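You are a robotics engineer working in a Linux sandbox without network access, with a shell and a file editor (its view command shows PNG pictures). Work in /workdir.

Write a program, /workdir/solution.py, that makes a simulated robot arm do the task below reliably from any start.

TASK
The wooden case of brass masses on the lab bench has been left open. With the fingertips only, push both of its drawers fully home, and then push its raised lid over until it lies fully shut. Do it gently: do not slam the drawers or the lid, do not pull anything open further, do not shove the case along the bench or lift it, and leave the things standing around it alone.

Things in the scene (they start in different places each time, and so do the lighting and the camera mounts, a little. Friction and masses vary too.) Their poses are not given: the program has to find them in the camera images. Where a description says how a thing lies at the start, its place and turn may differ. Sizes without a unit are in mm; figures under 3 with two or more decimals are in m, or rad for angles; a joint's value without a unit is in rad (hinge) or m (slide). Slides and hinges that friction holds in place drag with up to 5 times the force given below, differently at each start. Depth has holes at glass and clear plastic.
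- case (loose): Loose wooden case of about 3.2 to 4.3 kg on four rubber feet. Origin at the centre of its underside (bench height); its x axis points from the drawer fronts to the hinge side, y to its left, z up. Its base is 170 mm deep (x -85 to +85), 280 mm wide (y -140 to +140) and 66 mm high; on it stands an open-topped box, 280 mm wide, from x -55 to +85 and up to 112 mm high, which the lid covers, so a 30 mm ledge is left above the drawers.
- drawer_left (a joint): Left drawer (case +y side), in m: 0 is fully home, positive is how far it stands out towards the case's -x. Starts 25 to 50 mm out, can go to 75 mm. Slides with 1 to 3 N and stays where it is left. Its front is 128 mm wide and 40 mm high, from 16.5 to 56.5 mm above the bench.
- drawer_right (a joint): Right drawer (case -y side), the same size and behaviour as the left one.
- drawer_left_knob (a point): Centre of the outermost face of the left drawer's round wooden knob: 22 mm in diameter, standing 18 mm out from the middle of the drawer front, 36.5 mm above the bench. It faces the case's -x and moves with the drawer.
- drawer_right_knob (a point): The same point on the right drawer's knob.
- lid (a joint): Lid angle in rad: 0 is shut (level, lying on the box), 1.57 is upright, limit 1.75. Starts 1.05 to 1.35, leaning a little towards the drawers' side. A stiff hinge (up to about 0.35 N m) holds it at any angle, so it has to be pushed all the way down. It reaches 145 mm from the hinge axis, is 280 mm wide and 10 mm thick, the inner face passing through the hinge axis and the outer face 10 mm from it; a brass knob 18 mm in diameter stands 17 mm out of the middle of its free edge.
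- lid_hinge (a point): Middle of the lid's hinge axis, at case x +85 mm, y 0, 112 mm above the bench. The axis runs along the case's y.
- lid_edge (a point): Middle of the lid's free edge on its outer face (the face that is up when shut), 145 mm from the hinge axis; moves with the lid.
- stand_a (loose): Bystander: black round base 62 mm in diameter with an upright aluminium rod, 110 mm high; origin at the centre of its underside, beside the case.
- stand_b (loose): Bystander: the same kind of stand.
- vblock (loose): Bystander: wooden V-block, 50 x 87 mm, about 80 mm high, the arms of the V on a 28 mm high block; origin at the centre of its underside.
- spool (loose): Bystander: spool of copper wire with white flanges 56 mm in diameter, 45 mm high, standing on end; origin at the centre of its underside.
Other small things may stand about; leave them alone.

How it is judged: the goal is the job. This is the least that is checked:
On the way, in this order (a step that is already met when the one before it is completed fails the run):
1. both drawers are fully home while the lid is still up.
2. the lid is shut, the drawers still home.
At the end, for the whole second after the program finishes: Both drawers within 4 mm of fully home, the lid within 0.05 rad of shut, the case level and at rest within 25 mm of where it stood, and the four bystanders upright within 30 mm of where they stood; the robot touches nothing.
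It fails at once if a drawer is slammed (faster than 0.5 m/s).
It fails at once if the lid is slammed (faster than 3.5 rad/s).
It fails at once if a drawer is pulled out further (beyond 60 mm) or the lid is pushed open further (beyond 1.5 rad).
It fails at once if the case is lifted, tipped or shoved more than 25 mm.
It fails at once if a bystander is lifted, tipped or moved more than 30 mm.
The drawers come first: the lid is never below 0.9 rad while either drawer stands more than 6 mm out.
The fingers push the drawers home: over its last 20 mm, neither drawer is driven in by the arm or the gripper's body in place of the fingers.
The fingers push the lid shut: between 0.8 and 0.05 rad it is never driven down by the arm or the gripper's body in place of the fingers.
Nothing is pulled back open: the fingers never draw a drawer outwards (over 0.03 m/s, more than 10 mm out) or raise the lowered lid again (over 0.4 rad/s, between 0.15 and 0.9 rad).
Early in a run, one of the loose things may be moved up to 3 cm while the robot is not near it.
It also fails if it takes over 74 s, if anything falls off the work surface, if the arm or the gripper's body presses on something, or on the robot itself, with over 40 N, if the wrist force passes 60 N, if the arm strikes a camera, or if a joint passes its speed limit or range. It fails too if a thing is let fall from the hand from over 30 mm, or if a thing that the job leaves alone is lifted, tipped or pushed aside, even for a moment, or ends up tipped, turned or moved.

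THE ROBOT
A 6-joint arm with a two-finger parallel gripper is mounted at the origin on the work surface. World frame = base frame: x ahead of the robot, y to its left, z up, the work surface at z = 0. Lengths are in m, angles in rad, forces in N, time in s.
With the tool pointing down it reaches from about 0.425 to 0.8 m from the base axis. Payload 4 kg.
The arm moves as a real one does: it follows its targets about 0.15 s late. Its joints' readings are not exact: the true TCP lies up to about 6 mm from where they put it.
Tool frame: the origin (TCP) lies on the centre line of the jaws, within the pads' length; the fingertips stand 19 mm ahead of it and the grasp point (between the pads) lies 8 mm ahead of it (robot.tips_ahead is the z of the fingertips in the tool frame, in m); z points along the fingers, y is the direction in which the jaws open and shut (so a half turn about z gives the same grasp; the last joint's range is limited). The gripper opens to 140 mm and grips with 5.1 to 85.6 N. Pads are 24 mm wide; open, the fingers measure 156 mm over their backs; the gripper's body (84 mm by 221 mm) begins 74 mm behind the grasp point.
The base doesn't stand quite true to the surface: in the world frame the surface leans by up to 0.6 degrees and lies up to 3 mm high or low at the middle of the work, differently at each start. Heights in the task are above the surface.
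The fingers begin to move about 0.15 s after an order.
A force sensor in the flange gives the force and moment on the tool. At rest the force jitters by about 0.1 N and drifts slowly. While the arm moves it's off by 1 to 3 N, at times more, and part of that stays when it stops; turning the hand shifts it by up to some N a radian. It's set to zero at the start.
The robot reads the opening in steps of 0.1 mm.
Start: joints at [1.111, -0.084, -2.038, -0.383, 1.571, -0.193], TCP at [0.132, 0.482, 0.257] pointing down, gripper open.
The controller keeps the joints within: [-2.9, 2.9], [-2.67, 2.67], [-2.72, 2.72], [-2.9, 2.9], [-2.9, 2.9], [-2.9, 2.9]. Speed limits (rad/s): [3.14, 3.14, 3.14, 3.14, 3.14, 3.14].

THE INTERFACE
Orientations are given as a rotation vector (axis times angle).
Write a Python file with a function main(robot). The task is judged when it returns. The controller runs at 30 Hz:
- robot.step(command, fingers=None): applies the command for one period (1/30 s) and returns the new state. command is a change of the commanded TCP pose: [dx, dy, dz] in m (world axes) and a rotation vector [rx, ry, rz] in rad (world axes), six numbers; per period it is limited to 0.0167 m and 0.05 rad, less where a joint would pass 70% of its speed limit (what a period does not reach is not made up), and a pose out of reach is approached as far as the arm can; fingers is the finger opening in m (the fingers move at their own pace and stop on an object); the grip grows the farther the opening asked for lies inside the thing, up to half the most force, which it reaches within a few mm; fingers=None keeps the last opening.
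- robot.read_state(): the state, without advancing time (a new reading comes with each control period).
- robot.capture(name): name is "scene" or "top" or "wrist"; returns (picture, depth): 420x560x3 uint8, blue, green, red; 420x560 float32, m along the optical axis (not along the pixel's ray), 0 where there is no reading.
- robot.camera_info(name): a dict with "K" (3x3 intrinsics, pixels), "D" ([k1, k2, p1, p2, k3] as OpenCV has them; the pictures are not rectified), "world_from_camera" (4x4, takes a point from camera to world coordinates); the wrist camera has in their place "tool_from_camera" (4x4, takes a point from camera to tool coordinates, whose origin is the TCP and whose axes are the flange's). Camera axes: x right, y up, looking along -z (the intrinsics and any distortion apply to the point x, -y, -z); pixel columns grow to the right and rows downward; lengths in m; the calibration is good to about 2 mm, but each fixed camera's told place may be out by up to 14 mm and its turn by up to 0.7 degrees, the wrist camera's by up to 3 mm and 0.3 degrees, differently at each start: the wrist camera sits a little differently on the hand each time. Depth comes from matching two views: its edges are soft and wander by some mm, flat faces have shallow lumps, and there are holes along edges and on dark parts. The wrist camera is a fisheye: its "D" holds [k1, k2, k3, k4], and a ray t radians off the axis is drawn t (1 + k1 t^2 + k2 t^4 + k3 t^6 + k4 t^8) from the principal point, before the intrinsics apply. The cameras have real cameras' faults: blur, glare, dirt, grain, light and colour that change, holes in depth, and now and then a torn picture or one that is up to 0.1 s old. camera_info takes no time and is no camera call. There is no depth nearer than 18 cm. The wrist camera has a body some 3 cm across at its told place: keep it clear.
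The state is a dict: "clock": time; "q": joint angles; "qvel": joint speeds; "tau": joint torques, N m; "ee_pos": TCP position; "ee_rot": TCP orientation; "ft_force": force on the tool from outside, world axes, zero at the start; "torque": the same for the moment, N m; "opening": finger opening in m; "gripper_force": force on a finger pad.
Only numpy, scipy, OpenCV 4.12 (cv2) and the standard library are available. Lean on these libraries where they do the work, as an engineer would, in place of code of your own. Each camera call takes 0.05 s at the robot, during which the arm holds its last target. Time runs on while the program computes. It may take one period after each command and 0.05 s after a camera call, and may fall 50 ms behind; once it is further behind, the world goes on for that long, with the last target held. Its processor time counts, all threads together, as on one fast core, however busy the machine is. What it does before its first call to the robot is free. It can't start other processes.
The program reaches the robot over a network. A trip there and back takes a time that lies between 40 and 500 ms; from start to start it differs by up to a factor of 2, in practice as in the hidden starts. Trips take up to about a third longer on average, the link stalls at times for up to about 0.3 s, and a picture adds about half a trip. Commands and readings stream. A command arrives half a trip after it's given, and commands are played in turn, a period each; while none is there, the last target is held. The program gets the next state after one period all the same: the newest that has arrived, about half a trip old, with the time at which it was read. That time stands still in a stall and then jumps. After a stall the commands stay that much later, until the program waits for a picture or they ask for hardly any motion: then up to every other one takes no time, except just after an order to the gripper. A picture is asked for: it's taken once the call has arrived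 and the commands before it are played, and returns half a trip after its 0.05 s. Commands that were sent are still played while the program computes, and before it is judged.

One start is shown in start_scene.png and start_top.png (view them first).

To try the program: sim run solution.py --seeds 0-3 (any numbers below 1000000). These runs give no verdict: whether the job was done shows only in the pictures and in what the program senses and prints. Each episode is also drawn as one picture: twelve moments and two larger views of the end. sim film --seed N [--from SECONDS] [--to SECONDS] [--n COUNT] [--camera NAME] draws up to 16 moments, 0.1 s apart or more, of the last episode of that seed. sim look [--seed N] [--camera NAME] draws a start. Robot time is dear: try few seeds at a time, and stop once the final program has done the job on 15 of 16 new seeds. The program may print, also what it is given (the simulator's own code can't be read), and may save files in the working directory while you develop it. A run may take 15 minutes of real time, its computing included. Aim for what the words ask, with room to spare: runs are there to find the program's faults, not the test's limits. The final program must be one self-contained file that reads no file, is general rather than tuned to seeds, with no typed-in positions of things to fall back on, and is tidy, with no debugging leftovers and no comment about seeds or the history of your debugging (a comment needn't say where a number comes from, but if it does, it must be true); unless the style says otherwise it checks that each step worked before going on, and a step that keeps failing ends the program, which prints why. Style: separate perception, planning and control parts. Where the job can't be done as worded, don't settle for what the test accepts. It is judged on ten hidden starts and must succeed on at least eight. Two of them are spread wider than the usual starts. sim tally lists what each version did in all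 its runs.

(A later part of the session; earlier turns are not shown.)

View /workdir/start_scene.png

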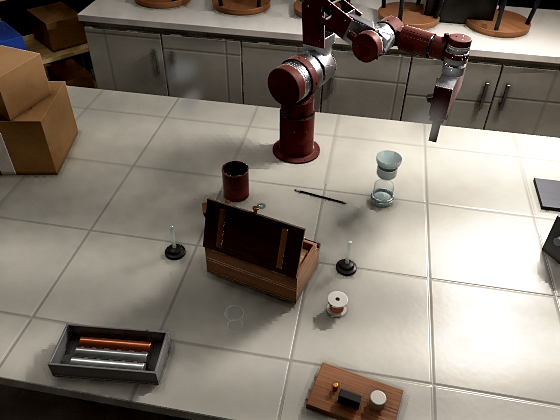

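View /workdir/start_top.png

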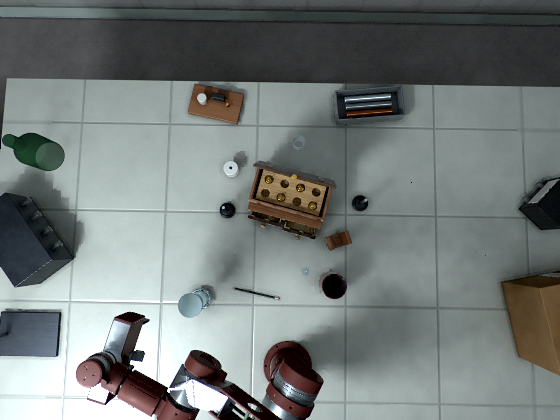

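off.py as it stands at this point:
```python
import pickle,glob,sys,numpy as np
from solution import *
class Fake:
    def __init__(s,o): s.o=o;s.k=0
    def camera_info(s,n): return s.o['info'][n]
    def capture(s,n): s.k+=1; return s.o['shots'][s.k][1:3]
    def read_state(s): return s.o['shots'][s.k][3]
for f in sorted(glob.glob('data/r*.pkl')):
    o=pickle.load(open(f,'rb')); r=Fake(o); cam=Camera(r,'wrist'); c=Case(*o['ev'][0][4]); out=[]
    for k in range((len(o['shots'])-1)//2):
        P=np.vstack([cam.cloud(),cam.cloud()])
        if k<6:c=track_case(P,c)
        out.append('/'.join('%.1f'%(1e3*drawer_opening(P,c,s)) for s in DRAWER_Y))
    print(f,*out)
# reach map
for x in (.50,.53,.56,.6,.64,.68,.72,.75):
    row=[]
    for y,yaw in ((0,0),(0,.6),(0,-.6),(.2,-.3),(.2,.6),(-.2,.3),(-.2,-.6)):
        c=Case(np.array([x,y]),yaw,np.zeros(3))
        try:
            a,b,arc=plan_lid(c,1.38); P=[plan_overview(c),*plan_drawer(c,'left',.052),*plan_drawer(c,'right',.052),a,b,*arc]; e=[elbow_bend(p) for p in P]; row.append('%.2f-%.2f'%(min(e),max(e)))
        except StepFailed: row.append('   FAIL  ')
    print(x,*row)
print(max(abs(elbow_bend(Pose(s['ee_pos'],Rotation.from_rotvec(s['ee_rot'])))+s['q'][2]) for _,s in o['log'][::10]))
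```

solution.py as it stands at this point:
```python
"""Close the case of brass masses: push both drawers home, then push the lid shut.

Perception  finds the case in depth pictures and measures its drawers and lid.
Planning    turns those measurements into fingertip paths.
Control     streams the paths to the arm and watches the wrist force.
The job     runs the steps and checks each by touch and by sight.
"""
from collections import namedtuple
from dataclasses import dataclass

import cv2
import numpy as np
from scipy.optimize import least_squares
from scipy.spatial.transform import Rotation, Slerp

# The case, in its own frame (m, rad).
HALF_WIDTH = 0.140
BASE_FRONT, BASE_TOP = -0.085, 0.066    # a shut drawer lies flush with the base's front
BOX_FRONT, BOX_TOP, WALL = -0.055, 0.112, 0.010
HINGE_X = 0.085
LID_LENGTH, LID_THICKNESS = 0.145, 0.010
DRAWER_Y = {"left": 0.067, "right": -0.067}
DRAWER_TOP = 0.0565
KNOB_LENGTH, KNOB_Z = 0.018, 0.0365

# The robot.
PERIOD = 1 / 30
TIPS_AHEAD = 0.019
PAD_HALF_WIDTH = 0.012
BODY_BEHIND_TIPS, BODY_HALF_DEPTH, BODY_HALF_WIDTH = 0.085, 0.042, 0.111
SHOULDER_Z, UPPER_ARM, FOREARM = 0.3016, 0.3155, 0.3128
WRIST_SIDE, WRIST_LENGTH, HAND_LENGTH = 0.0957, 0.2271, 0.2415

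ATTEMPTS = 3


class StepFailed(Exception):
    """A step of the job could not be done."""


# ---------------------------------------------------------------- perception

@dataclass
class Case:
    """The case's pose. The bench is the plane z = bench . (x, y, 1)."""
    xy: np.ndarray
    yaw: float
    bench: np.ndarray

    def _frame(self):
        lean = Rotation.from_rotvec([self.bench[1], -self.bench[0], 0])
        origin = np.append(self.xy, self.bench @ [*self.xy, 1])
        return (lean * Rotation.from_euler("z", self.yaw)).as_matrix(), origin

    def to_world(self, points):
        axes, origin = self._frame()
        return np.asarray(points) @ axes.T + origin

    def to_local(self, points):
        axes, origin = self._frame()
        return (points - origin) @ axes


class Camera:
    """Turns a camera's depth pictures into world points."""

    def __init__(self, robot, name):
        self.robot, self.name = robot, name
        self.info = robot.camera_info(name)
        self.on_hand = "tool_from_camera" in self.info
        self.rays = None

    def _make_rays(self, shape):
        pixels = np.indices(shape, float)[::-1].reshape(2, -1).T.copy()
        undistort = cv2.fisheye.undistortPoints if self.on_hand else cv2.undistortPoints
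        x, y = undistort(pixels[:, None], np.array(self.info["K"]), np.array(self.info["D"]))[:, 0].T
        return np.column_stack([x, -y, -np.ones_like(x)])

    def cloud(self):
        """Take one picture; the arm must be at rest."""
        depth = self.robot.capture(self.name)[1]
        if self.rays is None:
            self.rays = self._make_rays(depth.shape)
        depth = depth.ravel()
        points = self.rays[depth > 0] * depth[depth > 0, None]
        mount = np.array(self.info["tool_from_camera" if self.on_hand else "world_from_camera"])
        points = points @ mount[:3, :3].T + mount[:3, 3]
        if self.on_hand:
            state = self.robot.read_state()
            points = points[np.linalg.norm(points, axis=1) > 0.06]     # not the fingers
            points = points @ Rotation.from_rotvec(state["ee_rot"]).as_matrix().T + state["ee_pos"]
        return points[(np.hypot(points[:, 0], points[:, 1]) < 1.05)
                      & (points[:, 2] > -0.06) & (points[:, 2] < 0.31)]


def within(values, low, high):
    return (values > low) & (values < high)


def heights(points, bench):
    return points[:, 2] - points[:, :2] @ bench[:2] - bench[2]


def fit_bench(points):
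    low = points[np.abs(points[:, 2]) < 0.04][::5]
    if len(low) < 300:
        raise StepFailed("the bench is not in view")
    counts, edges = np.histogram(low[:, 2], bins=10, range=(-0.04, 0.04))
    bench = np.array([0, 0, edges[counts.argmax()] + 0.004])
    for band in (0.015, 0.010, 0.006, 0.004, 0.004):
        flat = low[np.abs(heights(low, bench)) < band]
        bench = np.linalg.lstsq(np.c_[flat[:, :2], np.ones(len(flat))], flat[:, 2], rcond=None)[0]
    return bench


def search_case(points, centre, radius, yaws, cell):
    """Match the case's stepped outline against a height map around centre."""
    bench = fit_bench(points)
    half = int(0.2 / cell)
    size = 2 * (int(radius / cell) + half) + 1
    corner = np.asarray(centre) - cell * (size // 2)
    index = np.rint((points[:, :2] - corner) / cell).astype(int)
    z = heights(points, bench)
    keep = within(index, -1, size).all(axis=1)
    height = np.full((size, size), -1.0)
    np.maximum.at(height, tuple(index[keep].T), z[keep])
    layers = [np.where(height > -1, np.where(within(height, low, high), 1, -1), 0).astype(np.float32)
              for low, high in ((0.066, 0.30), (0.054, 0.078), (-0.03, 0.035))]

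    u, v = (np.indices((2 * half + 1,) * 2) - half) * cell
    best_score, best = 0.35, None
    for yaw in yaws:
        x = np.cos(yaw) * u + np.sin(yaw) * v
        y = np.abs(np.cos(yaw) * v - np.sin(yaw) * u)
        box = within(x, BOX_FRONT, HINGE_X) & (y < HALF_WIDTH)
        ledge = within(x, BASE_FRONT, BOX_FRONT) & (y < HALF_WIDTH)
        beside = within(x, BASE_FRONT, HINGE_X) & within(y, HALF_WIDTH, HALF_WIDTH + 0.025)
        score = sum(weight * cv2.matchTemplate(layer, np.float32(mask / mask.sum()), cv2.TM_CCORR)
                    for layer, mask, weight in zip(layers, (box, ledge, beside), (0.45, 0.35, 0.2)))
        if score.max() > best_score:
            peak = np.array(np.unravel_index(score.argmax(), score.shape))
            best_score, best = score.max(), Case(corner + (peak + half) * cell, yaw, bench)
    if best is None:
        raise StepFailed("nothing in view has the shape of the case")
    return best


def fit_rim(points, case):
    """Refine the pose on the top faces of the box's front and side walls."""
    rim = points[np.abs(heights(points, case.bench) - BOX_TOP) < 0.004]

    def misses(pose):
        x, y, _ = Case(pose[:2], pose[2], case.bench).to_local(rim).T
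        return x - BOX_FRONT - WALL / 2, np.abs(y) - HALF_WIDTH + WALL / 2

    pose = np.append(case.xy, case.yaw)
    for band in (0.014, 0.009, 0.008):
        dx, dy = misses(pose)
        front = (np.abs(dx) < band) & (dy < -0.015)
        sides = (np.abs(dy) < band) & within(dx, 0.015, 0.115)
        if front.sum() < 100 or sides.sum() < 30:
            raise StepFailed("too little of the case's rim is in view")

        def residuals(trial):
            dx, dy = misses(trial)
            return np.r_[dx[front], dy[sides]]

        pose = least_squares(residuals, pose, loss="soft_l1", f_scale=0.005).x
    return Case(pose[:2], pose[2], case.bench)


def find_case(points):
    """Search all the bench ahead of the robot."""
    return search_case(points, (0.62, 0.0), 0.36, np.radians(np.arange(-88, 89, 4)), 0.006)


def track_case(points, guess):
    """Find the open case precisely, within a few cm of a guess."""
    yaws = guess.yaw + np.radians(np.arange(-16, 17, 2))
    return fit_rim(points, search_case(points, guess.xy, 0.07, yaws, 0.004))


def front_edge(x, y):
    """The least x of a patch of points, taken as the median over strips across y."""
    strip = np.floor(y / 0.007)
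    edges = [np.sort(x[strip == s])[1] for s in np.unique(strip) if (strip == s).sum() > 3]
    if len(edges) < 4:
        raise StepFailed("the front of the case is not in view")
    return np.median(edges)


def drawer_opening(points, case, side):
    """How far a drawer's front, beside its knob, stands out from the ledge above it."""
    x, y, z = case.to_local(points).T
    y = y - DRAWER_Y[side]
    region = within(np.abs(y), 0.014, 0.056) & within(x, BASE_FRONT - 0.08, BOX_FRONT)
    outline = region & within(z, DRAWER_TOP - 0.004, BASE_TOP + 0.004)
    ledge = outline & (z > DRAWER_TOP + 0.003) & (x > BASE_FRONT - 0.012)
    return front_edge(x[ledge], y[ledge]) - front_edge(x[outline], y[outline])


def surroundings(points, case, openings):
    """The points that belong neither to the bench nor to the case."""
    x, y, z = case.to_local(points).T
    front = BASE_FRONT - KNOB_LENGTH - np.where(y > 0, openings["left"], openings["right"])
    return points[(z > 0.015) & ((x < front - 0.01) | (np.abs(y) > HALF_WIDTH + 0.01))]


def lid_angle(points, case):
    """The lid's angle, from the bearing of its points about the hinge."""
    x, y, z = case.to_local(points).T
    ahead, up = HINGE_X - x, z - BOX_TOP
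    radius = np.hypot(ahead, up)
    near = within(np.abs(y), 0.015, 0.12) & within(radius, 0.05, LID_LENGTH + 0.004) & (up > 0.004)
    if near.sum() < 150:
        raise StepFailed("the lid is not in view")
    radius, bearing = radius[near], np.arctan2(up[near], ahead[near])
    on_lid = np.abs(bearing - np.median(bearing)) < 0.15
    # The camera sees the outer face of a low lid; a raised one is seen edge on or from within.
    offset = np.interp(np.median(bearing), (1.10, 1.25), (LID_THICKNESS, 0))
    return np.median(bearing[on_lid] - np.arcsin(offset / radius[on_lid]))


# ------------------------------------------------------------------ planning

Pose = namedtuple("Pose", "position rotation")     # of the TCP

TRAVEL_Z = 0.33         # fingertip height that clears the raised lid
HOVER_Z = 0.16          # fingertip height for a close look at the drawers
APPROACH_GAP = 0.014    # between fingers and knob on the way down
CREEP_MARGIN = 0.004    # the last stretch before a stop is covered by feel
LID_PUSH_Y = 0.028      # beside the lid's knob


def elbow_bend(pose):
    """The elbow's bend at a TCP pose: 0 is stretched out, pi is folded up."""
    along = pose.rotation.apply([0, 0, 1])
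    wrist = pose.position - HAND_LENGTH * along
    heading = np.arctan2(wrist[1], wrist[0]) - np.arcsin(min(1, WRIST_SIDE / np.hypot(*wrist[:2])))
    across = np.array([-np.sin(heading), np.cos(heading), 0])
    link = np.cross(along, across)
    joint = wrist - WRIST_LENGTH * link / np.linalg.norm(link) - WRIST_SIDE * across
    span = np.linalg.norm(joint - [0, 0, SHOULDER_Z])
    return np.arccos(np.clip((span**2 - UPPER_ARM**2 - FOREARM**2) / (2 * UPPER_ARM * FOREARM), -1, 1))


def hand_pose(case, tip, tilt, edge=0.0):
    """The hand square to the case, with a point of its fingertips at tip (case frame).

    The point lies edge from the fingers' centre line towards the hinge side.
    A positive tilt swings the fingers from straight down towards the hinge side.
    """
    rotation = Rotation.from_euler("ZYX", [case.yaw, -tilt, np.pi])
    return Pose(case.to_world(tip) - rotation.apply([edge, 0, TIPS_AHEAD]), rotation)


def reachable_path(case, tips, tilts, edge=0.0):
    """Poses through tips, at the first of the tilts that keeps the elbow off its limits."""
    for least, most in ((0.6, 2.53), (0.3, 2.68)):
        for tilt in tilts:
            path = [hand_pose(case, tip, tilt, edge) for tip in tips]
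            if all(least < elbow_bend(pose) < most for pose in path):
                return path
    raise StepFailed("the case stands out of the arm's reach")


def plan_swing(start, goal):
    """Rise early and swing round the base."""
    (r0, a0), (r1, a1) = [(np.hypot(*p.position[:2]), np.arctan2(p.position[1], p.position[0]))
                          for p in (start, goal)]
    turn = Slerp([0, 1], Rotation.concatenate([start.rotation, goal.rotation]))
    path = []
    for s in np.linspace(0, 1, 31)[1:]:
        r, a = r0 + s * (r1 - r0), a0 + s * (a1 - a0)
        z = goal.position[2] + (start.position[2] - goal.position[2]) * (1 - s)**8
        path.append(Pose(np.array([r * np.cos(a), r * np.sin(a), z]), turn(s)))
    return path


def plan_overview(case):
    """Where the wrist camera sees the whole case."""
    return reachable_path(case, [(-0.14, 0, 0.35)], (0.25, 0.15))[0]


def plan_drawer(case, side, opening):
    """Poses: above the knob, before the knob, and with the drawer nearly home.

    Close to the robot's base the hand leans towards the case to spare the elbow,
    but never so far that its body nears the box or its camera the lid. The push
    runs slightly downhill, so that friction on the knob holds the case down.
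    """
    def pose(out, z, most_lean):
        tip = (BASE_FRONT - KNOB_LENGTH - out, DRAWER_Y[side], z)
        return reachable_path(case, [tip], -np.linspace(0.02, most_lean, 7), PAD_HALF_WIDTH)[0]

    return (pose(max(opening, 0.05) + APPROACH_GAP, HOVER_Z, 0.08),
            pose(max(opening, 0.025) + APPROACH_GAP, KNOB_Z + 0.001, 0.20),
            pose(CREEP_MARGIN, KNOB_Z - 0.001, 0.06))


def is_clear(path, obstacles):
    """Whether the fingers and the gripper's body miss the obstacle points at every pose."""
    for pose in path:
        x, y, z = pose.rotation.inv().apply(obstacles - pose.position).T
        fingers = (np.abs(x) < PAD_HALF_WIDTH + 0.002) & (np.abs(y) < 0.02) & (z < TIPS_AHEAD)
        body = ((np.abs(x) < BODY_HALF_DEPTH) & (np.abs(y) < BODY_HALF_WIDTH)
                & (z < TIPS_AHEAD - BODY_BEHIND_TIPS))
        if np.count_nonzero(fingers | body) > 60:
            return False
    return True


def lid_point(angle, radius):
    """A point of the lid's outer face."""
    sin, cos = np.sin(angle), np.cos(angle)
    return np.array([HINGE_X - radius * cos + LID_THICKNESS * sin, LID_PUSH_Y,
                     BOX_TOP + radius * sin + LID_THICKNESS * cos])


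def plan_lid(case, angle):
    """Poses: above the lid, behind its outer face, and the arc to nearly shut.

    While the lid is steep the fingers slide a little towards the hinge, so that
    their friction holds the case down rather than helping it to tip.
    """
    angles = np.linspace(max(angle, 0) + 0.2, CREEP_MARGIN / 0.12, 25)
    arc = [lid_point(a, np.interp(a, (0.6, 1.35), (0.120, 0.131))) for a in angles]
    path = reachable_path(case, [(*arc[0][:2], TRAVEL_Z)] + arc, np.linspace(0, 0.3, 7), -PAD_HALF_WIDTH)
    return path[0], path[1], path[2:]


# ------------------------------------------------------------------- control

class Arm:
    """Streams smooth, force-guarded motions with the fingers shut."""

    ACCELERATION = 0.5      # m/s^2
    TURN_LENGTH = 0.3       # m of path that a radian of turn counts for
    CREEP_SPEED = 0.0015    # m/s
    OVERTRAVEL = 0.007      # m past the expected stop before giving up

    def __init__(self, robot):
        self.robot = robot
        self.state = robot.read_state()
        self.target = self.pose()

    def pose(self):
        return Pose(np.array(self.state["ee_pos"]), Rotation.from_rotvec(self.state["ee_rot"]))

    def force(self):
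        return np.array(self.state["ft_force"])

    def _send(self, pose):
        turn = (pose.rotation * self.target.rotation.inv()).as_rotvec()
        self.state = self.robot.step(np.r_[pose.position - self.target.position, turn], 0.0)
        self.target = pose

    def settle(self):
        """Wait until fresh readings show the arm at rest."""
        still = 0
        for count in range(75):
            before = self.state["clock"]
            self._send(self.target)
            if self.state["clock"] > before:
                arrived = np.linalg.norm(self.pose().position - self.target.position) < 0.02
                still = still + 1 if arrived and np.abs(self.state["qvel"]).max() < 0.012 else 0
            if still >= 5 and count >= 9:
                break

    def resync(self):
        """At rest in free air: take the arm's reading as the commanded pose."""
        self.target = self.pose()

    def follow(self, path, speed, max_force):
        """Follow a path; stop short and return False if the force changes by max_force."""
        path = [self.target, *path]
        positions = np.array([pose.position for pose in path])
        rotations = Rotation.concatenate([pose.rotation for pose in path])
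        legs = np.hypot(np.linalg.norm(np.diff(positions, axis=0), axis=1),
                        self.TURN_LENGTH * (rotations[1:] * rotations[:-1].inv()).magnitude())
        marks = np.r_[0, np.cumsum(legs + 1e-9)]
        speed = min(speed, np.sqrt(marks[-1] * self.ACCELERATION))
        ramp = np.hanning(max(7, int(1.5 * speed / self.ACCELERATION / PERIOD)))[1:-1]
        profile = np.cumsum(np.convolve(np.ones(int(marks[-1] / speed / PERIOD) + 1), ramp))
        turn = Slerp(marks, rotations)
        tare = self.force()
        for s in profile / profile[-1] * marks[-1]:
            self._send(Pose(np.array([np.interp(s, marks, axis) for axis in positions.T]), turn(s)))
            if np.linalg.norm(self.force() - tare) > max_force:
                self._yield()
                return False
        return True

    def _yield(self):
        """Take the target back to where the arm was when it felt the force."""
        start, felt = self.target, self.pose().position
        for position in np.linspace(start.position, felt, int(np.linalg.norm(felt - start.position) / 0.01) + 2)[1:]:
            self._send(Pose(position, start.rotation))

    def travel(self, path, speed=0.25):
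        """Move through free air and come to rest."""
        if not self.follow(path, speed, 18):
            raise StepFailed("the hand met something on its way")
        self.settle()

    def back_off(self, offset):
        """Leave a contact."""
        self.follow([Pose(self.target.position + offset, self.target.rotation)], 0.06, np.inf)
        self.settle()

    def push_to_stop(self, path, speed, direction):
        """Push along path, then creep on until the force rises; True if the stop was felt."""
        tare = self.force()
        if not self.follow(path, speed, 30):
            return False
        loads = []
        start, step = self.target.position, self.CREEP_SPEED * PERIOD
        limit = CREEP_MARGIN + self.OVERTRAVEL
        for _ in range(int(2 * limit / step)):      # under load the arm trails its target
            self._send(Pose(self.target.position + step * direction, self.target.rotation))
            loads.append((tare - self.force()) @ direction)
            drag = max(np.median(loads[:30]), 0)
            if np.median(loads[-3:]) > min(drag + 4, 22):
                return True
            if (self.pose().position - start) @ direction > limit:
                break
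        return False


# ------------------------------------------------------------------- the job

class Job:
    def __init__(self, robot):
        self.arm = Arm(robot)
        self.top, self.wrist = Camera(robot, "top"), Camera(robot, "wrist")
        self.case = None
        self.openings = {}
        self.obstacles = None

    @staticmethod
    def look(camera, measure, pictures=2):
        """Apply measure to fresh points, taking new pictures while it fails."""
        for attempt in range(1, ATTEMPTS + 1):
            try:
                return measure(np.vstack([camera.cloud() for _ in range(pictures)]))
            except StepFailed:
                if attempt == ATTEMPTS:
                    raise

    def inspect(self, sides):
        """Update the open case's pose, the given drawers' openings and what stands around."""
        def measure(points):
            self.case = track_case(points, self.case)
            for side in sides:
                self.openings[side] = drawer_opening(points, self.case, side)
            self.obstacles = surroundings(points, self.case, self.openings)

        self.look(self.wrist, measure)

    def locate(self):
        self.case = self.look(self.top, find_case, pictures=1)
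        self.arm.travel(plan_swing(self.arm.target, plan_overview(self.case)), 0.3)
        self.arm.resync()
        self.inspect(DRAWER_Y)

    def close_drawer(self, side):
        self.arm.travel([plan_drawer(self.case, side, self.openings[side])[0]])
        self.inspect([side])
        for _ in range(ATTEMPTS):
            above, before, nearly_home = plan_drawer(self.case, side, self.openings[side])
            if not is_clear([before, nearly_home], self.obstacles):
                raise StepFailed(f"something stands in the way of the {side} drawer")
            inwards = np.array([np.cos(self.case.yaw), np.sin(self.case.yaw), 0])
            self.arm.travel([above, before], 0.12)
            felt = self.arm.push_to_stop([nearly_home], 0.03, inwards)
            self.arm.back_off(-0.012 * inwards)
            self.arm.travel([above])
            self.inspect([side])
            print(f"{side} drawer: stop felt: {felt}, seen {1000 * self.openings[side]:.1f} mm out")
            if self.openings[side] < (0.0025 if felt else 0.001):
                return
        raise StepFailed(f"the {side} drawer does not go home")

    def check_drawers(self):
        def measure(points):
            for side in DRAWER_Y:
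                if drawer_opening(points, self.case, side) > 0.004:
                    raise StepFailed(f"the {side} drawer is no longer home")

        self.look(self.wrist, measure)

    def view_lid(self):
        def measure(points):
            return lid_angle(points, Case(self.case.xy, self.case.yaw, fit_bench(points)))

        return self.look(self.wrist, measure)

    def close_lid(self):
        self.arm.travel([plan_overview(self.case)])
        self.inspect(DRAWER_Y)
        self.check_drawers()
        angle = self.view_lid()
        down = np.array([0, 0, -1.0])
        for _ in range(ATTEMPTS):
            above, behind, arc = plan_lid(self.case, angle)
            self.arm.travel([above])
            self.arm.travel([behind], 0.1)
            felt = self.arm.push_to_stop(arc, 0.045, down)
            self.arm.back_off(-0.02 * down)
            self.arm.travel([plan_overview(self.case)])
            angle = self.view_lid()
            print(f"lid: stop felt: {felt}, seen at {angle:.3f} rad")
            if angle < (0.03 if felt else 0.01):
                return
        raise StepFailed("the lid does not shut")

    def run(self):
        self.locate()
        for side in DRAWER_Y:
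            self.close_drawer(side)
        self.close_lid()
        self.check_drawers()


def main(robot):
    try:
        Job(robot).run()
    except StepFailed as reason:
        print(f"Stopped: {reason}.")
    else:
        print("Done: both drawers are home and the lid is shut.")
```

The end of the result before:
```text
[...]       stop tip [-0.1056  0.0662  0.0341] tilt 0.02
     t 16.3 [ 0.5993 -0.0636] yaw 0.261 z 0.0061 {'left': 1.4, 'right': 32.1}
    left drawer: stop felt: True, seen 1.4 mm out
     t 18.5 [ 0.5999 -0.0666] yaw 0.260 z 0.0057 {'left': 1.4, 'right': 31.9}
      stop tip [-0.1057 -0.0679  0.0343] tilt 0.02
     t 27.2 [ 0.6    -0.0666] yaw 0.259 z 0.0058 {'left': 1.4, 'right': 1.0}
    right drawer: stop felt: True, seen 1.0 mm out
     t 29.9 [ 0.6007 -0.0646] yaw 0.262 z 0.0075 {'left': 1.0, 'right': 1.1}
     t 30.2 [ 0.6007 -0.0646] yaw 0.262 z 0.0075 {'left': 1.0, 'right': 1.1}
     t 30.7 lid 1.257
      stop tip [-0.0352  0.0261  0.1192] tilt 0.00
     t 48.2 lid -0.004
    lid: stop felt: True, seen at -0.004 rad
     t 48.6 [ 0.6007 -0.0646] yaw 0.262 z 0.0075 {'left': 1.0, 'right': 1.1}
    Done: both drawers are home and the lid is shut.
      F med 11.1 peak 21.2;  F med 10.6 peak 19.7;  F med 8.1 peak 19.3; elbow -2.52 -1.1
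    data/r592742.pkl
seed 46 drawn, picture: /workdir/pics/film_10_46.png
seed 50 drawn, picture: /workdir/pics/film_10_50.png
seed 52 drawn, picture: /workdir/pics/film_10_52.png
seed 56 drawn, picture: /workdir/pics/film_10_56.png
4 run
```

```bash
cd /workdir; sed -n '1,/def read_state/p' off.py > off2.py; cat >> off2.py <<'E'
ims=[]
for f in sorted(glob.glob('data/r*.pkl')):
    o=pickle.load(open(f,'rb')); r=Fake(o); cam=Camera(r,'wrist'); c=Case(*o['ev'][2][4])
    P=[np.vstack([cam.cloud(),cam.cloud()]) for k in range((len(o['shots'])-1)//2)]
    a=lid_angle(P[0],c); ob=np.vstack([surroundings(p,c,{'left':.055,'right':.055})[::3] for p in P[:4]])
    ob=ob[np.hypot(*ob[:,:2].T)>.15]; ob=ob[(c.to_local(ob)[:,0]<0)]
    dm=dc=9
    for _,s in o['log'][150:o['ev'][1][1]+60:4]:
        Rm=Rotation.from_rotvec(s['ee_rot']); q=Rm.inv().apply(ob-s['ee_pos'])
        dm=min(dm,np.sort(np.linalg.norm(np.maximum(np.c_[abs(q[:,0])-.042,abs(q[:,1])-.111,q[:,2]+.066],0),axis=1))[3])
        k=c.to_local(s['ee_pos']+Rm.apply(o['info']['wrist']['tool_from_camera'][:3,3]))
        L=np.linspace(0,.145,30); dc=min(dc,np.hypot(.085-L*np.cos(a)-k[0],.112+L*np.sin(a)-k[2]).min())
    print(f,'lid %.3f -> %.3f  body-obstacle %.0f mm  camera centre-lid %.0f mm'%(a,lid_angle(P[5],c),dm*1e3,dc*1e3))
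    g=[cv2.equalizeHist(cv2.cvtColor(o['shots'][k][1],cv2.COLOR_BGR2GRAY)) for k in(1,-1)]; ims.append(np.dstack([g[0],g[0],g[1]])[:340])
cv2.imwrite('m.png',np.vstack([np.hstack(ims[i:i+3]) for i in (0,3,6)]))
E
python3 off2.py
```

View /workdir/m.png

```text
data/r547469.pkl lid 1.359 -> 1.359  body-obstacle 46 mm  camera centre-lid 87 mm
data/r566985.pkl lid 1.052 -> 1.053  body-obstacle 51 mm  camera centre-lid 48 mm
data/r582212.pkl lid 1.056 -> 1.059  body-obstacle 34 mm  camera centre-lid 49 mm
data/r592742.pkl lid 1.256 -> 1.257  body-obstacle 42 mm  camera centre-lid 81 mm
data/r599307.pkl lid 1.259 -> 1.271  body-obstacle 40 mm  camera centre-lid 80 mm
data/r607567.pkl lid 1.125 -> 1.132  body-obstacle 50 mm  camera centre-lid 60 mm
data/r609088.pkl lid 1.251 -> 1.250  body-obstacle 51 mm  camera centre-lid 75 mm
data/r613885.pkl lid 1.233 -> 1.235  body-obstacle 38 mm  camera centre-lid 75 mm
data/r624776.pkl lid 1.330 -> 1.332  body-obstacle 42 mm  camera centre-lid 88 mm
```

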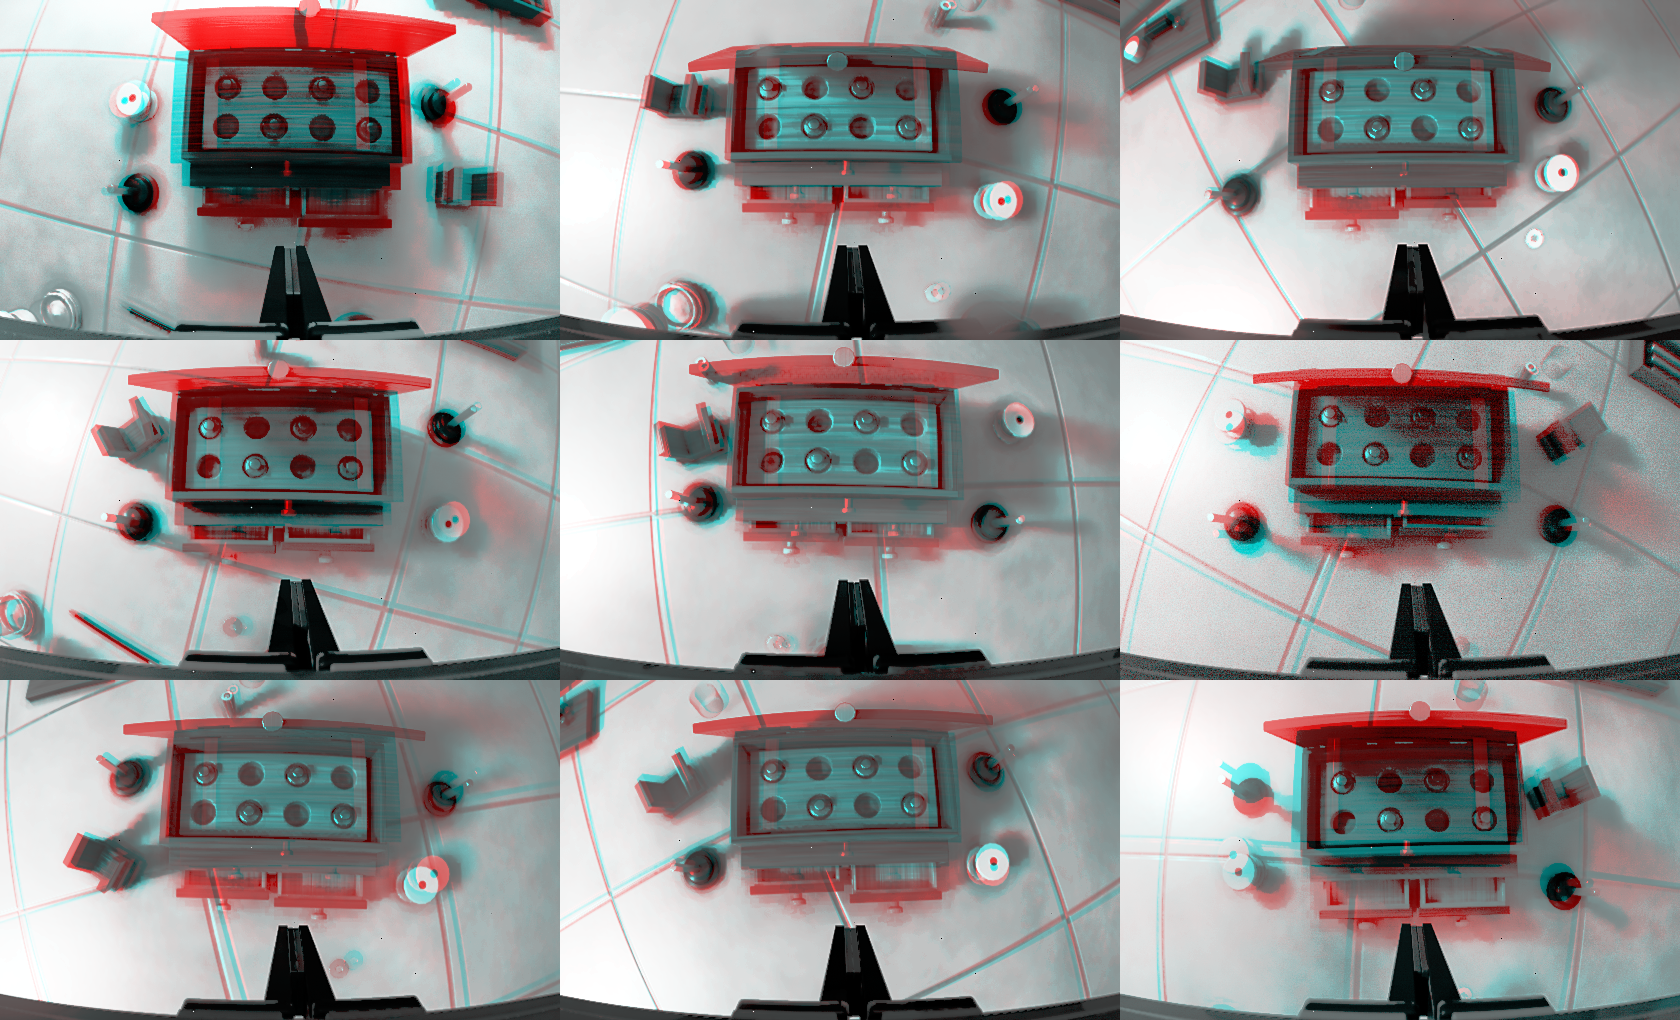

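```bash
cd /workdir; sed -i 's/CREEP_MARGIN = 0.004 /CREEP_MARGIN = 0.005 /' solution.py; sed -n '1,/def read_state/p' off.py > off3.py; cat >> off3.py <<'E'
rng=np.random.default_rng(0);e=[]
for f in sorted(glob.glob('data/r*.pkl')):
    o=pickle.load(open(f,'rb')); cam=Camera(Fake(o),'wrist'); c=Case(*o['ev'][0][4])
    for k in range(4):
        P=np.vstack([cam.cloud(),cam.cloud()]); t=track_case(P,c)
        for a in rng.uniform(0,7,4):
            g=track_case(P,Case(c.xy+.045*np.array([np.cos(a),np.sin(a)]),c.yaw+rng.uniform(-.2,.2),c.bench)); e.append((np.linalg.norm(g.xy-t.xy),abs(g.yaw-t.yaw)))
print(len(e),np.max(e,0))
E
python3 off3.py; sed -n '/- control/,$p' solution.py; sim run solution.py --seeds 1000-1007
```

```text
144 [1.67811060e-06 3.09256177e-05]
# ------------------------------------------------------------------- control

class Arm:
    """Streams smooth, force-guarded motions with the fingers shut."""

    ACCELERATION = 0.5      # m/s^2
    TURN_LENGTH = 0.3       # m of path that a radian of turn counts for
    CREEP_SPEED = 0.0015    # m/s
    OVERTRAVEL = 0.007      # m past the expected stop before giving up

    def __init__(self, robot):
        self.robot = robot
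        self.state = robot.read_state()
        self.target = self.pose()

    def pose(self):
        return Pose(np.array(self.state["ee_pos"]), Rotation.from_rotvec(self.state["ee_rot"]))

    def force(self):
        return np.array(self.state["ft_force"])

    def _send(self, pose):
        turn = (pose.rotation * self.target.rotation.inv()).as_rotvec()
        self.state = self.robot.step(np.r_[pose.position - self.target.position, turn], 0.0)
        self.target = pose

    def settle(self):
        """Wait until fresh readings show the arm at rest."""
        still = 0
        for count in range(75):
            before = self.state["clock"]
            self._send(self.target)
            if self.state["clock"] > before:
                arrived = np.linalg.norm(self.pose().position - self.target.position) < 0.02
                still = still + 1 if arrived and np.abs(self.state["qvel"]).max() < 0.012 else 0
            if still >= 5 and count >= 9:
                break

    def resync(self):
        """At rest in free air: take the arm's reading as the commanded pose."""
        self.target = self.pose()

    def follow(self, path, speed, max_force):
        """Follow a path; stop short and return False if the force changes by max_force."""
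        path = [self.target, *path]
        positions = np.array([pose.position for pose in path])
        rotations = Rotation.concatenate([pose.rotation for pose in path])
        legs = np.hypot(np.linalg.norm(np.diff(positions, axis=0), axis=1),
                        self.TURN_LENGTH * (rotations[1:] * rotations[:-1].inv()).magnitude())
        marks = np.r_[0, np.cumsum(legs + 1e-9)]
        speed = min(speed, np.sqrt(marks[-1] * self.ACCELERATION))
        ramp = np.hanning(max(7, int(1.5 * speed / self.ACCELERATION / PERIOD)))[1:-1]
        profile = np.cumsum(np.convolve(np.ones(int(marks[-1] / speed / PERIOD) + 1), ramp))
        turn = Slerp(marks, rotations)
        tare = self.force()
        for s in profile / profile[-1] * marks[-1]:
            self._send(Pose(np.array([np.interp(s, marks, axis) for axis in positions.T]), turn(s)))
            if np.linalg.norm(self.force() - tare) > max_force:
                self._yield()
                return False
        return True

    def _yield(self):
        """Take the target back to where the arm was when it felt the force."""
        start, felt = self.target, self.pose().position
        for position in np.linspace(start.position, felt, int(np.linalg.norm(felt - start.position) / 0.01) + 2)[1:]:
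            self._send(Pose(position, start.rotation))

    def travel(self, path, speed=0.25):
        """Move through free air and come to rest."""
        if not self.follow(path, speed, 18):
            raise StepFailed("the hand met something on its way")
        self.settle()

    def back_off(self, offset):
        """Leave a contact."""
        self.follow([Pose(self.target.position + offset, self.target.rotation)], 0.06, np.inf)
        self.settle()

    def push_to_stop(self, path, speed, direction):
        """Push along path, then creep on until the force rises; True if the stop was felt."""
        tare = self.force()
        if not self.follow(path, speed, 30):
            return False
        loads = []
        start, step = self.target.position, self.CREEP_SPEED * PERIOD
        limit = CREEP_MARGIN + self.OVERTRAVEL
        for _ in range(int(2 * limit / step)):      # under load the arm trails its target
            self._send(Pose(self.target.position + step * direction, self.target.rotation))
            loads.append((tare - self.force()) @ direction)
            drag = max(np.median(loads[:30]), 0)
            if np.median(loads[-3:]) > min(drag + 4, 22):
                return True
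            if (self.pose().position - start) @ direction > limit:
                break
        return False


# ------------------------------------------------------------------- the job

class Job:
    def __init__(self, robot):
        self.arm = Arm(robot)
        self.top, self.wrist = Camera(robot, "top"), Camera(robot, "wrist")
        self.case = None
        self.openings = {}
        self.obstacles = None

    @staticmethod
    def look(camera, measure, pictures=2):
        """Apply measure to fresh points, taking new pictures while it fails."""
        for attempt in range(1, ATTEMPTS + 1):
            try:
                return measure(np.vstack([camera.cloud() for _ in range(pictures)]))
            except StepFailed:
                if attempt == ATTEMPTS:
                    raise

    def inspect(self, sides):
        """Update the open case's pose, the given drawers' openings and what stands around."""
        def measure(points):
            self.case = track_case(points, self.case)
            for side in sides:
                self.openings[side] = drawer_opening(points, self.case, side)
            self.obstacles = surroundings(points, self.case, self.openings)

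        self.look(self.wrist, measure)

    def locate(self):
        self.case = self.look(self.top, find_case, pictures=1)
        self.arm.travel(plan_swing(self.arm.target, plan_overview(self.case)), 0.3)
        self.arm.resync()
        self.inspect(DRAWER_Y)

    def close_drawer(self, side):
        self.arm.travel([plan_drawer(self.case, side, self.openings[side])[0]])
        self.inspect([side])
        for _ in range(ATTEMPTS):
            above, before, nearly_home = plan_drawer(self.case, side, self.openings[side])
            if not is_clear([before, nearly_home], self.obstacles):
                raise StepFailed(f"something stands in the way of the {side} drawer")
            inwards = np.array([np.cos(self.case.yaw), np.sin(self.case.yaw), 0])
            self.arm.travel([above, before], 0.12)
            felt = self.arm.push_to_stop([nearly_home], 0.03, inwards)
            self.arm.back_off(-0.012 * inwards)
            self.arm.travel([above])
            self.inspect([side])
            print(f"{side} drawer: stop felt: {felt}, seen {1000 * self.openings[side]:.1f} mm out")
            if self.openings[side] < (0.0025 if felt else 0.001):
                return
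        raise StepFailed(f"the {side} drawer does not go home")

    def check_drawers(self):
        def measure(points):
            for side in DRAWER_Y:
                if drawer_opening(points, self.case, side) > 0.004:
                    raise StepFailed(f"the {side} drawer is no longer home")

        self.look(self.wrist, measure)

    def view_lid(self):
        def measure(points):
            return lid_angle(points, Case(self.case.xy, self.case.yaw, fit_bench(points)))

        return self.look(self.wrist, measure)

    def close_lid(self):
        self.arm.travel([plan_overview(self.case)])
        self.inspect(DRAWER_Y)
        self.check_drawers()
        angle = self.view_lid()
        down = np.array([0, 0, -1.0])
        for _ in range(ATTEMPTS):
            above, behind, arc = plan_lid(self.case, angle)
            self.arm.travel([above])
            self.arm.travel([behind], 0.1)
            felt = self.arm.push_to_stop(arc, 0.045, down)
            self.arm.back_off(-0.02 * down)
            self.arm.travel([plan_overview(self.case)])
            angle = self.view_lid()
            print(f"lid: stop felt: {felt}, seen at {angle:.3f} rad")
            if angle < (0.03 if felt else 0.01):
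                return
        raise StepFailed("the lid does not shut")

    def run(self):
        self.locate()
        for side in DRAWER_Y:
            self.close_drawer(side)
        self.close_lid()
        self.check_drawers()


def main(robot):
    try:
        Job(robot).run()
    except StepFailed as reason:
        print(f"Stopped: {reason}.")
    else:
        print("Done: both drawers are home and the lid is shut.")
seed 1000: ran (50.53 s, 0.72 s of it while the program computed)
  peaks (forces smoothed over 0.04 s; joint_speed as a share of its limit): {'wrist_N': 16.04, 'joint_speed': 0.38}
  printed:
    left drawer: stop felt: True, seen 1.1 mm out
    right drawer: stop felt: True, seen 1.1 mm out
    lid: stop felt: True, seen at 0.001 rad
    Done: both drawers are home and the lid is shut.
seed 1001: ran (56.22 s, 0.74 s of it while the program computed)
  peaks (forces smoothed over 0.04 s; joint_speed as a share of its limit): {'wrist_N': 19.22, 'joint_speed': 0.37}
  printed:
    left drawer: stop felt: True, seen 1.1 mm out
    right drawer: stop felt: True, seen 1.2 mm out
    lid: stop felt: True, seen at -0.001 rad
    Done: both drawers are home and the lid is shut.
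seed 1002: ran (52.19 s, 0.72 s of it while the program computed)
  peaks (forces smoothed over 0.04 s; joint_speed as a share of its limit): {'wrist_N': 19.95, 'joint_speed': 0.4}
  printed:
    left drawer: stop felt: True, seen 0.9 mm out
    right drawer: stop felt: True, seen 1.0 mm out
    lid: stop felt: True, seen at 0.005 rad
    Done: both drawers are home and the lid is shut.
seed 1003: ran (51.35 s, 0.71 s of it while the program computed)
  peaks (forces smoothed over 0.04 s; joint_speed as a share of its limit): {'wrist_N': 20.3, 'joint_speed': 0.38}
  printed:
    left drawer: stop felt: True, seen 1.0 mm out
    right drawer: stop felt: True, seen 1.0 mm out
    lid: stop felt: True, seen at 0.004 rad
    Done: both drawers are home and the lid is shut.
seed 1004: ran (54.15 s, 0.69 s of it while the program computed)
  peaks (forces smoothed over 0.04 s; joint_speed as a share of its limit): {'wrist_N': 20.96, 'joint_speed': 0.39}
  printed:
    left drawer: stop felt: True, seen 1.1 mm out
    right drawer: stop felt: True, seen 1.2 mm out
    lid: stop felt: True, seen at -0.001 rad
    Done: both drawers are home and the lid is shut.
seed 1005: ran (48.49 s, 0.72 s of it while the program computed)
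  peaks (forces smoothed over 0.04 s; joint_speed as a share of its limit): {'wrist_N': 20.62, 'joint_speed': 0.36}
  printed:
    left drawer: stop felt: True, seen 1.3 mm out
    right drawer: stop felt: True, seen 1.3 mm out
    lid: stop felt: True, seen at -0.002 rad
    Done: both drawers are home and the lid is shut.
seed 1006: ran (49.51 s, 0.68 s of it while the program computed)
  peaks (forces smoothed over 0.04 s; joint_speed as a share of its limit): {'wrist_N': 20.59, 'joint_speed': 0.38}
  printed:
    left drawer: stop felt: True, seen 1.2 mm out
    right drawer: stop felt: True, seen 0.9 mm out
    lid: stop felt: True, seen at -0.002 rad
    Done: both drawers are home and the lid is shut.
seed 1007: ran (43.96 s, 0.71 s of it while the program computed)
  peaks (forces smoothed over 0.04 s; joint_speed as a share of its limit): {'wrist_N': 14.87, 'joint_speed': 0.45}
  printed:
    left drawer: stop felt: True, seen 0.8 mm out
    right drawer: stop felt: True, seen 0.8 mm out
    lid: stop felt: True, seen at 0.002 rad
    Done: both drawers are home and the lid is shut.
seed 1000 drawn, picture: /workdir/pics/film_18_1000.png
seed 1001 drawn, picture: /workdir/pics/film_18_1001.png
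seed 1002 drawn, picture: /workdir/pics/film_18_1002.png
seed 1003 drawn, picture: /workdir/pics/film_18_1003.png
seed 1004 drawn, picture: /workdir/pics/film_18_1004.png
seed 1005 drawn, picture: /workdir/pics/film_18_1005.png
seed 1006 drawn, picture: /workdir/pics/film_18_1006.png
seed 1007 drawn, picture: /workdir/pics/film_18_1007.png
8 run
```

```bash
cd /workdir; sim run solution.py --seeds 1008-1015 | grep -v drawn; python3 -c "
import cv2,numpy as np,glob
im=[]
for s in range(1000,1016):
    f=cv2.imread(glob.glob(f'pics/film_*_{s}.png')[0]); a=f[:225,:300]; b=f[450:675,900:]
    o=np.dstack([a[...,1],a[...,1],b[...,1]])[55:190,60:240]
    i=np.vstack([cv2.resize(o,(400,300),interpolation=cv2.INTER_CUBIC)[20:260],cv2.resize(f[675:1000,:600],(400,217))]); cv2.putText(i,str(s),(3,18),0,.6,(0,0,255),2); im.append(i)
cv2.imwrite('m.png',np.vstack([np.hstack(im[i:i+4]) for i in range(0,16,4)]))"; sim tally
```

View /workdir/m.png

```text
seed 1008: ran (53.77 s, 0.71 s of it while the program computed)
  peaks (forces smoothed over 0.04 s; joint_speed as a share of its limit): {'wrist_N': 20.55, 'joint_speed': 0.43}
  printed:
    left drawer: stop felt: True, seen 1.0 mm out
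    right drawer: stop felt: True, seen 0.9 mm out
    lid: stop felt: True, seen at 0.000 rad
    Done: both drawers are home and the lid is shut.
seed 1009: ran (56.3 s, 0.73 s of it while the program computed)
  peaks (forces smoothed over 0.04 s; joint_speed as a share of its limit): {'wrist_N': 21.23, 'joint_speed': 0.38}
  printed:
    left drawer: stop felt: True, seen 1.3 mm out
    right drawer: stop felt: True, seen 1.4 mm out
    lid: stop felt: True, seen at -0.003 rad
    Done: both drawers are home and the lid is shut.
seed 1010: ran (48.78 s, 0.71 s of it while the program computed)
  peaks (forces smoothed over 0.04 s; joint_speed as a share of its limit): {'wrist_N': 17.91, 'joint_speed': 0.39}
  printed:
    left drawer: stop felt: True, seen 1.2 mm out
    right drawer: stop felt: True, seen 1.2 mm out
    lid: stop felt: True, seen at -0.001 rad
    Done: both drawers are home and the lid is shut.
seed 1011: ran (53.31 s, 0.71 s of it while the program computed)
  peaks (forces smoothed over 0.04 s; joint_speed as a share of its limit): {'wrist_N': 21.41, 'joint_speed': 0.37}
  printed:
    left drawer: stop felt: True, seen 1.3 mm out
    right drawer: stop felt: True, seen 1.2 mm out
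    lid: stop felt: True, seen at -0.004 rad
    Done: both drawers are home and the lid is shut.
seed 1012: ran (51.7 s, 0.69 s of it while the program computed)
  peaks (forces smoothed over 0.04 s; joint_speed as a share of its limit): {'wrist_N': 22.18, 'joint_speed': 0.38}
  printed:
    left drawer: stop felt: True, seen 0.9 mm out
    right drawer: stop felt: True, seen 0.8 mm out
    lid: stop felt: True, seen at 0.003 rad
    Done: both drawers are home and the lid is shut.
seed 1013: ran (51.1 s, 0.71 s of it while the program computed)
  peaks (forces smoothed over 0.04 s; joint_speed as a share of its limit): {'wrist_N': 17.35, 'joint_speed': 0.39}
  printed:
    left drawer: stop felt: True, seen 1.3 mm out
    right drawer: stop felt: True, seen 1.3 mm out
    lid: stop felt: True, seen at 0.003 rad
    Done: both drawers are home and the lid is shut.
seed 1014: ran (51.87 s, 0.73 s of it while the program computed)
  peaks (forces smoothed over 0.04 s; joint_speed as a share of its limit): {'wrist_N': 14.41, 'joint_speed': 0.38}
  printed:
    left drawer: stop felt: True, seen 0.8 mm out
    right drawer: stop felt: True, seen 0.8 mm out
    lid: stop felt: True, seen at 0.001 rad
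    Done: both drawers are home and the lid is shut.
seed 1015: ran (52.6 s, 0.74 s of it while the program computed)
  peaks (forces smoothed over 0.04 s; joint_speed as a share of its limit): {'wrist_N': 18.79, 'joint_speed': 0.38}
  printed:
    left drawer: stop felt: True, seen 1.3 mm out
    right drawer: stop felt: True, seen 0.8 mm out
    lid: stop felt: True, seen at -0.001 rad
    Done: both drawers are home and the lid is shut.
8 run
version 1, probe.py: 1 runs, on seeds 1; peak wrist force 2 N, highest fall 0 mm, largest shift of a thing to be left alone 0 mm
version 2, dev.py: 1 runs, on seeds 1; peak wrist force 28 N, highest fall 0 mm, largest shift of a thing to be left alone 0 mm
version 3, dev.py: 4 runs, on seeds 7-10; peak wrist force 22 N, highest fall 0 mm, largest shift of a thing to be left alone 0 mm
version 4, dev.py: 4 runs, on seeds 46,50,52,56; peak wrist force 21 N, highest fall 0 mm, largest shift of a thing to be left alone 0 mm
version 5, solution.py as it stands: 16 runs, on seeds 1000-1015; peak wrist force 22 N, highest fall 0 mm, largest shift of a thing to be left alone 0 mm
```

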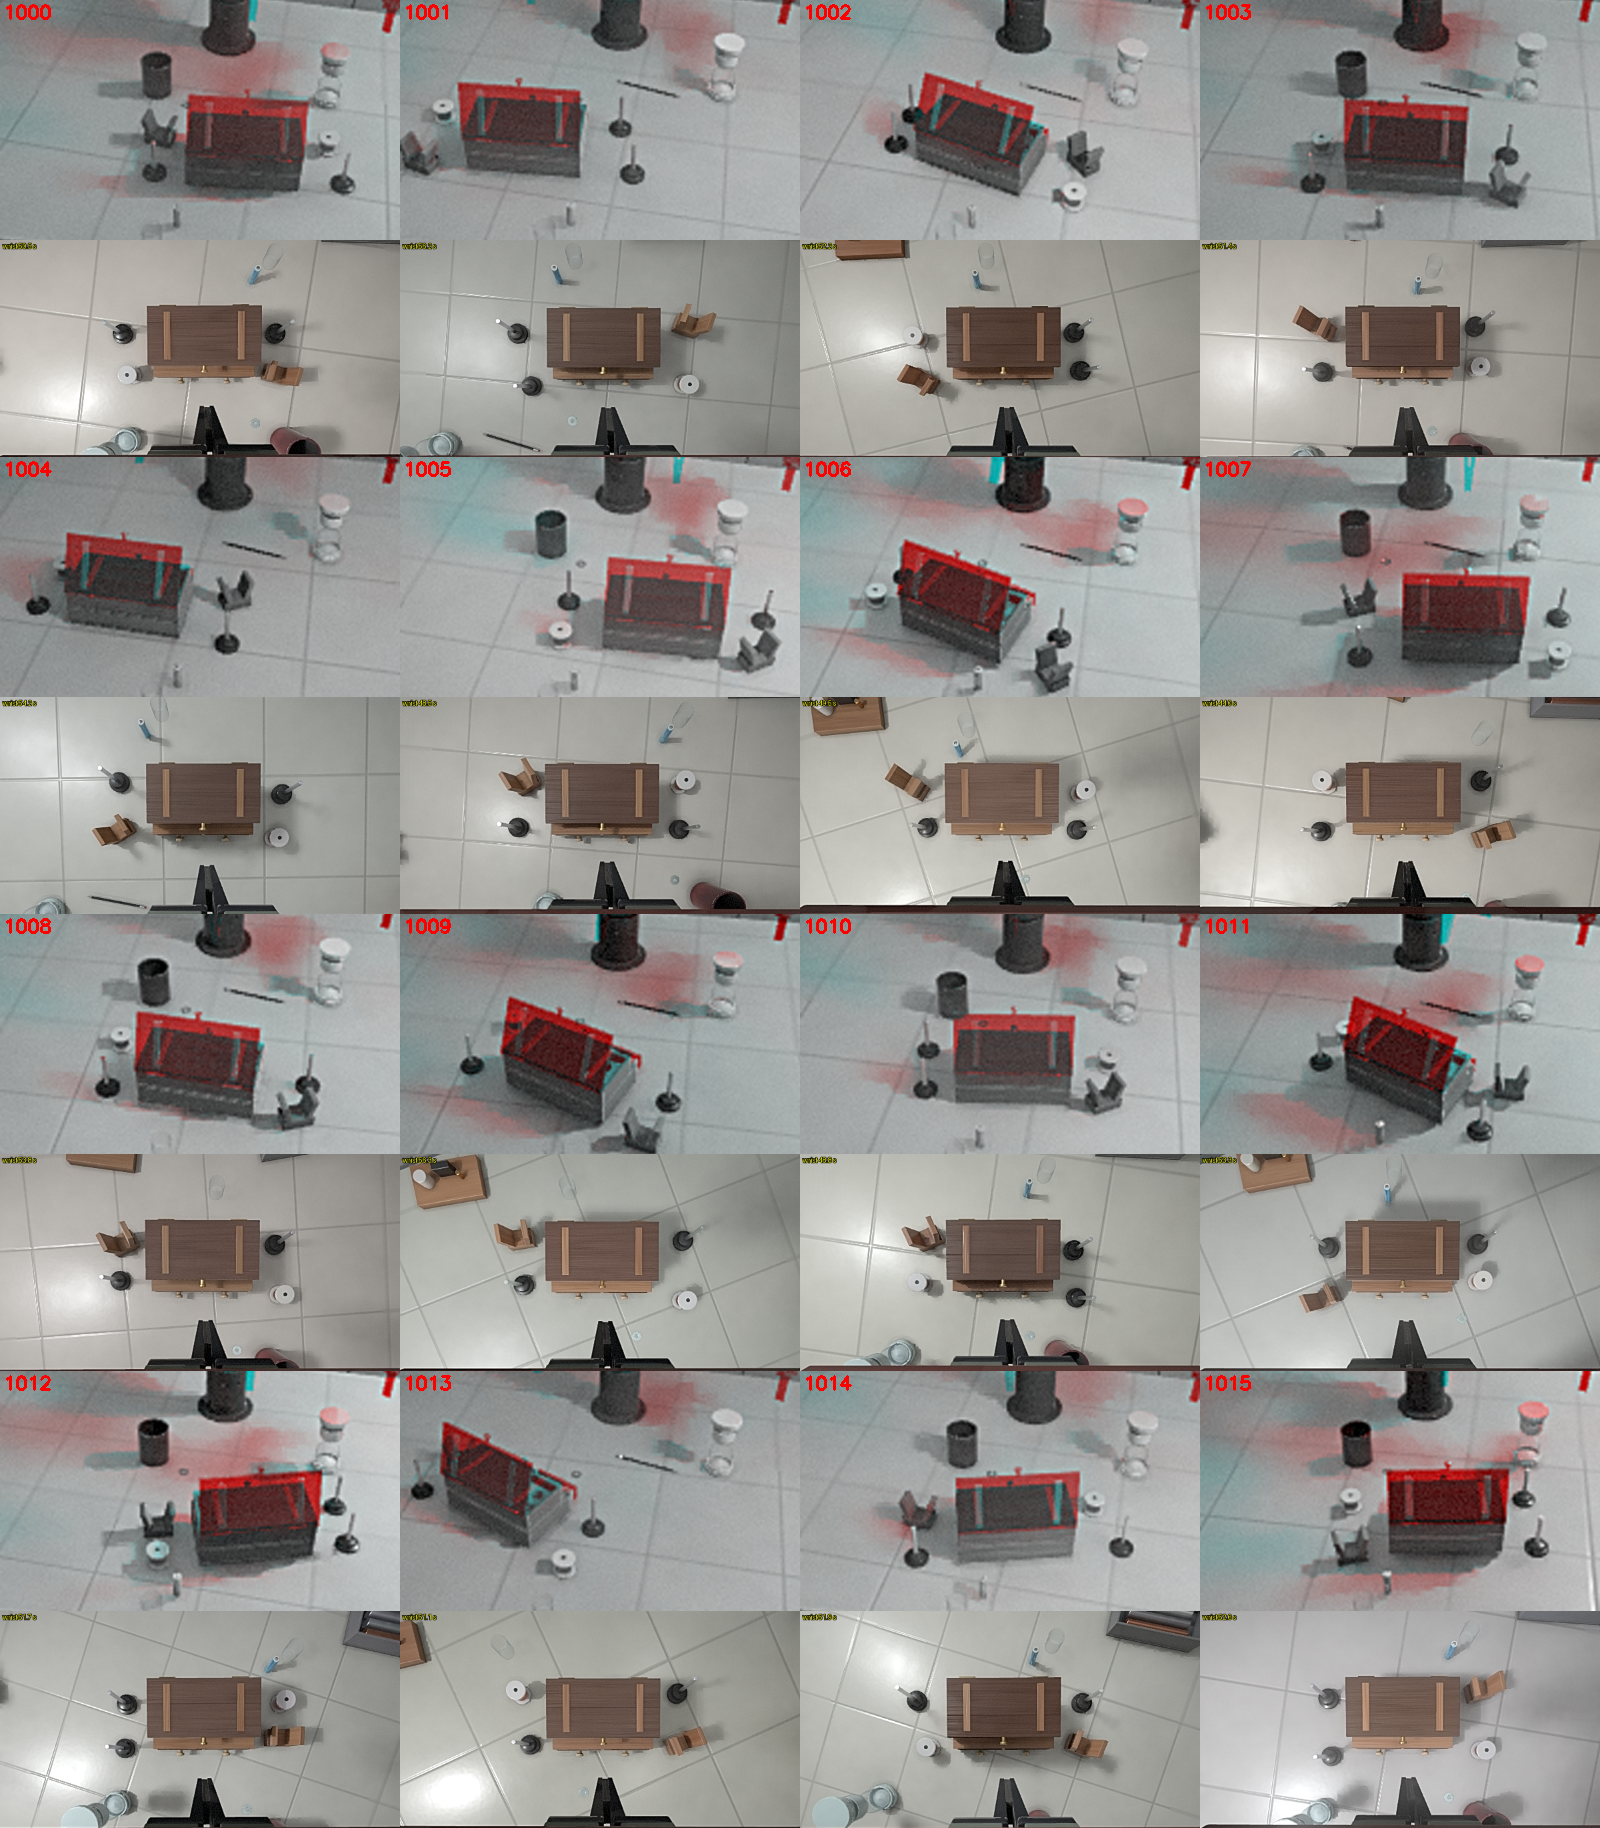

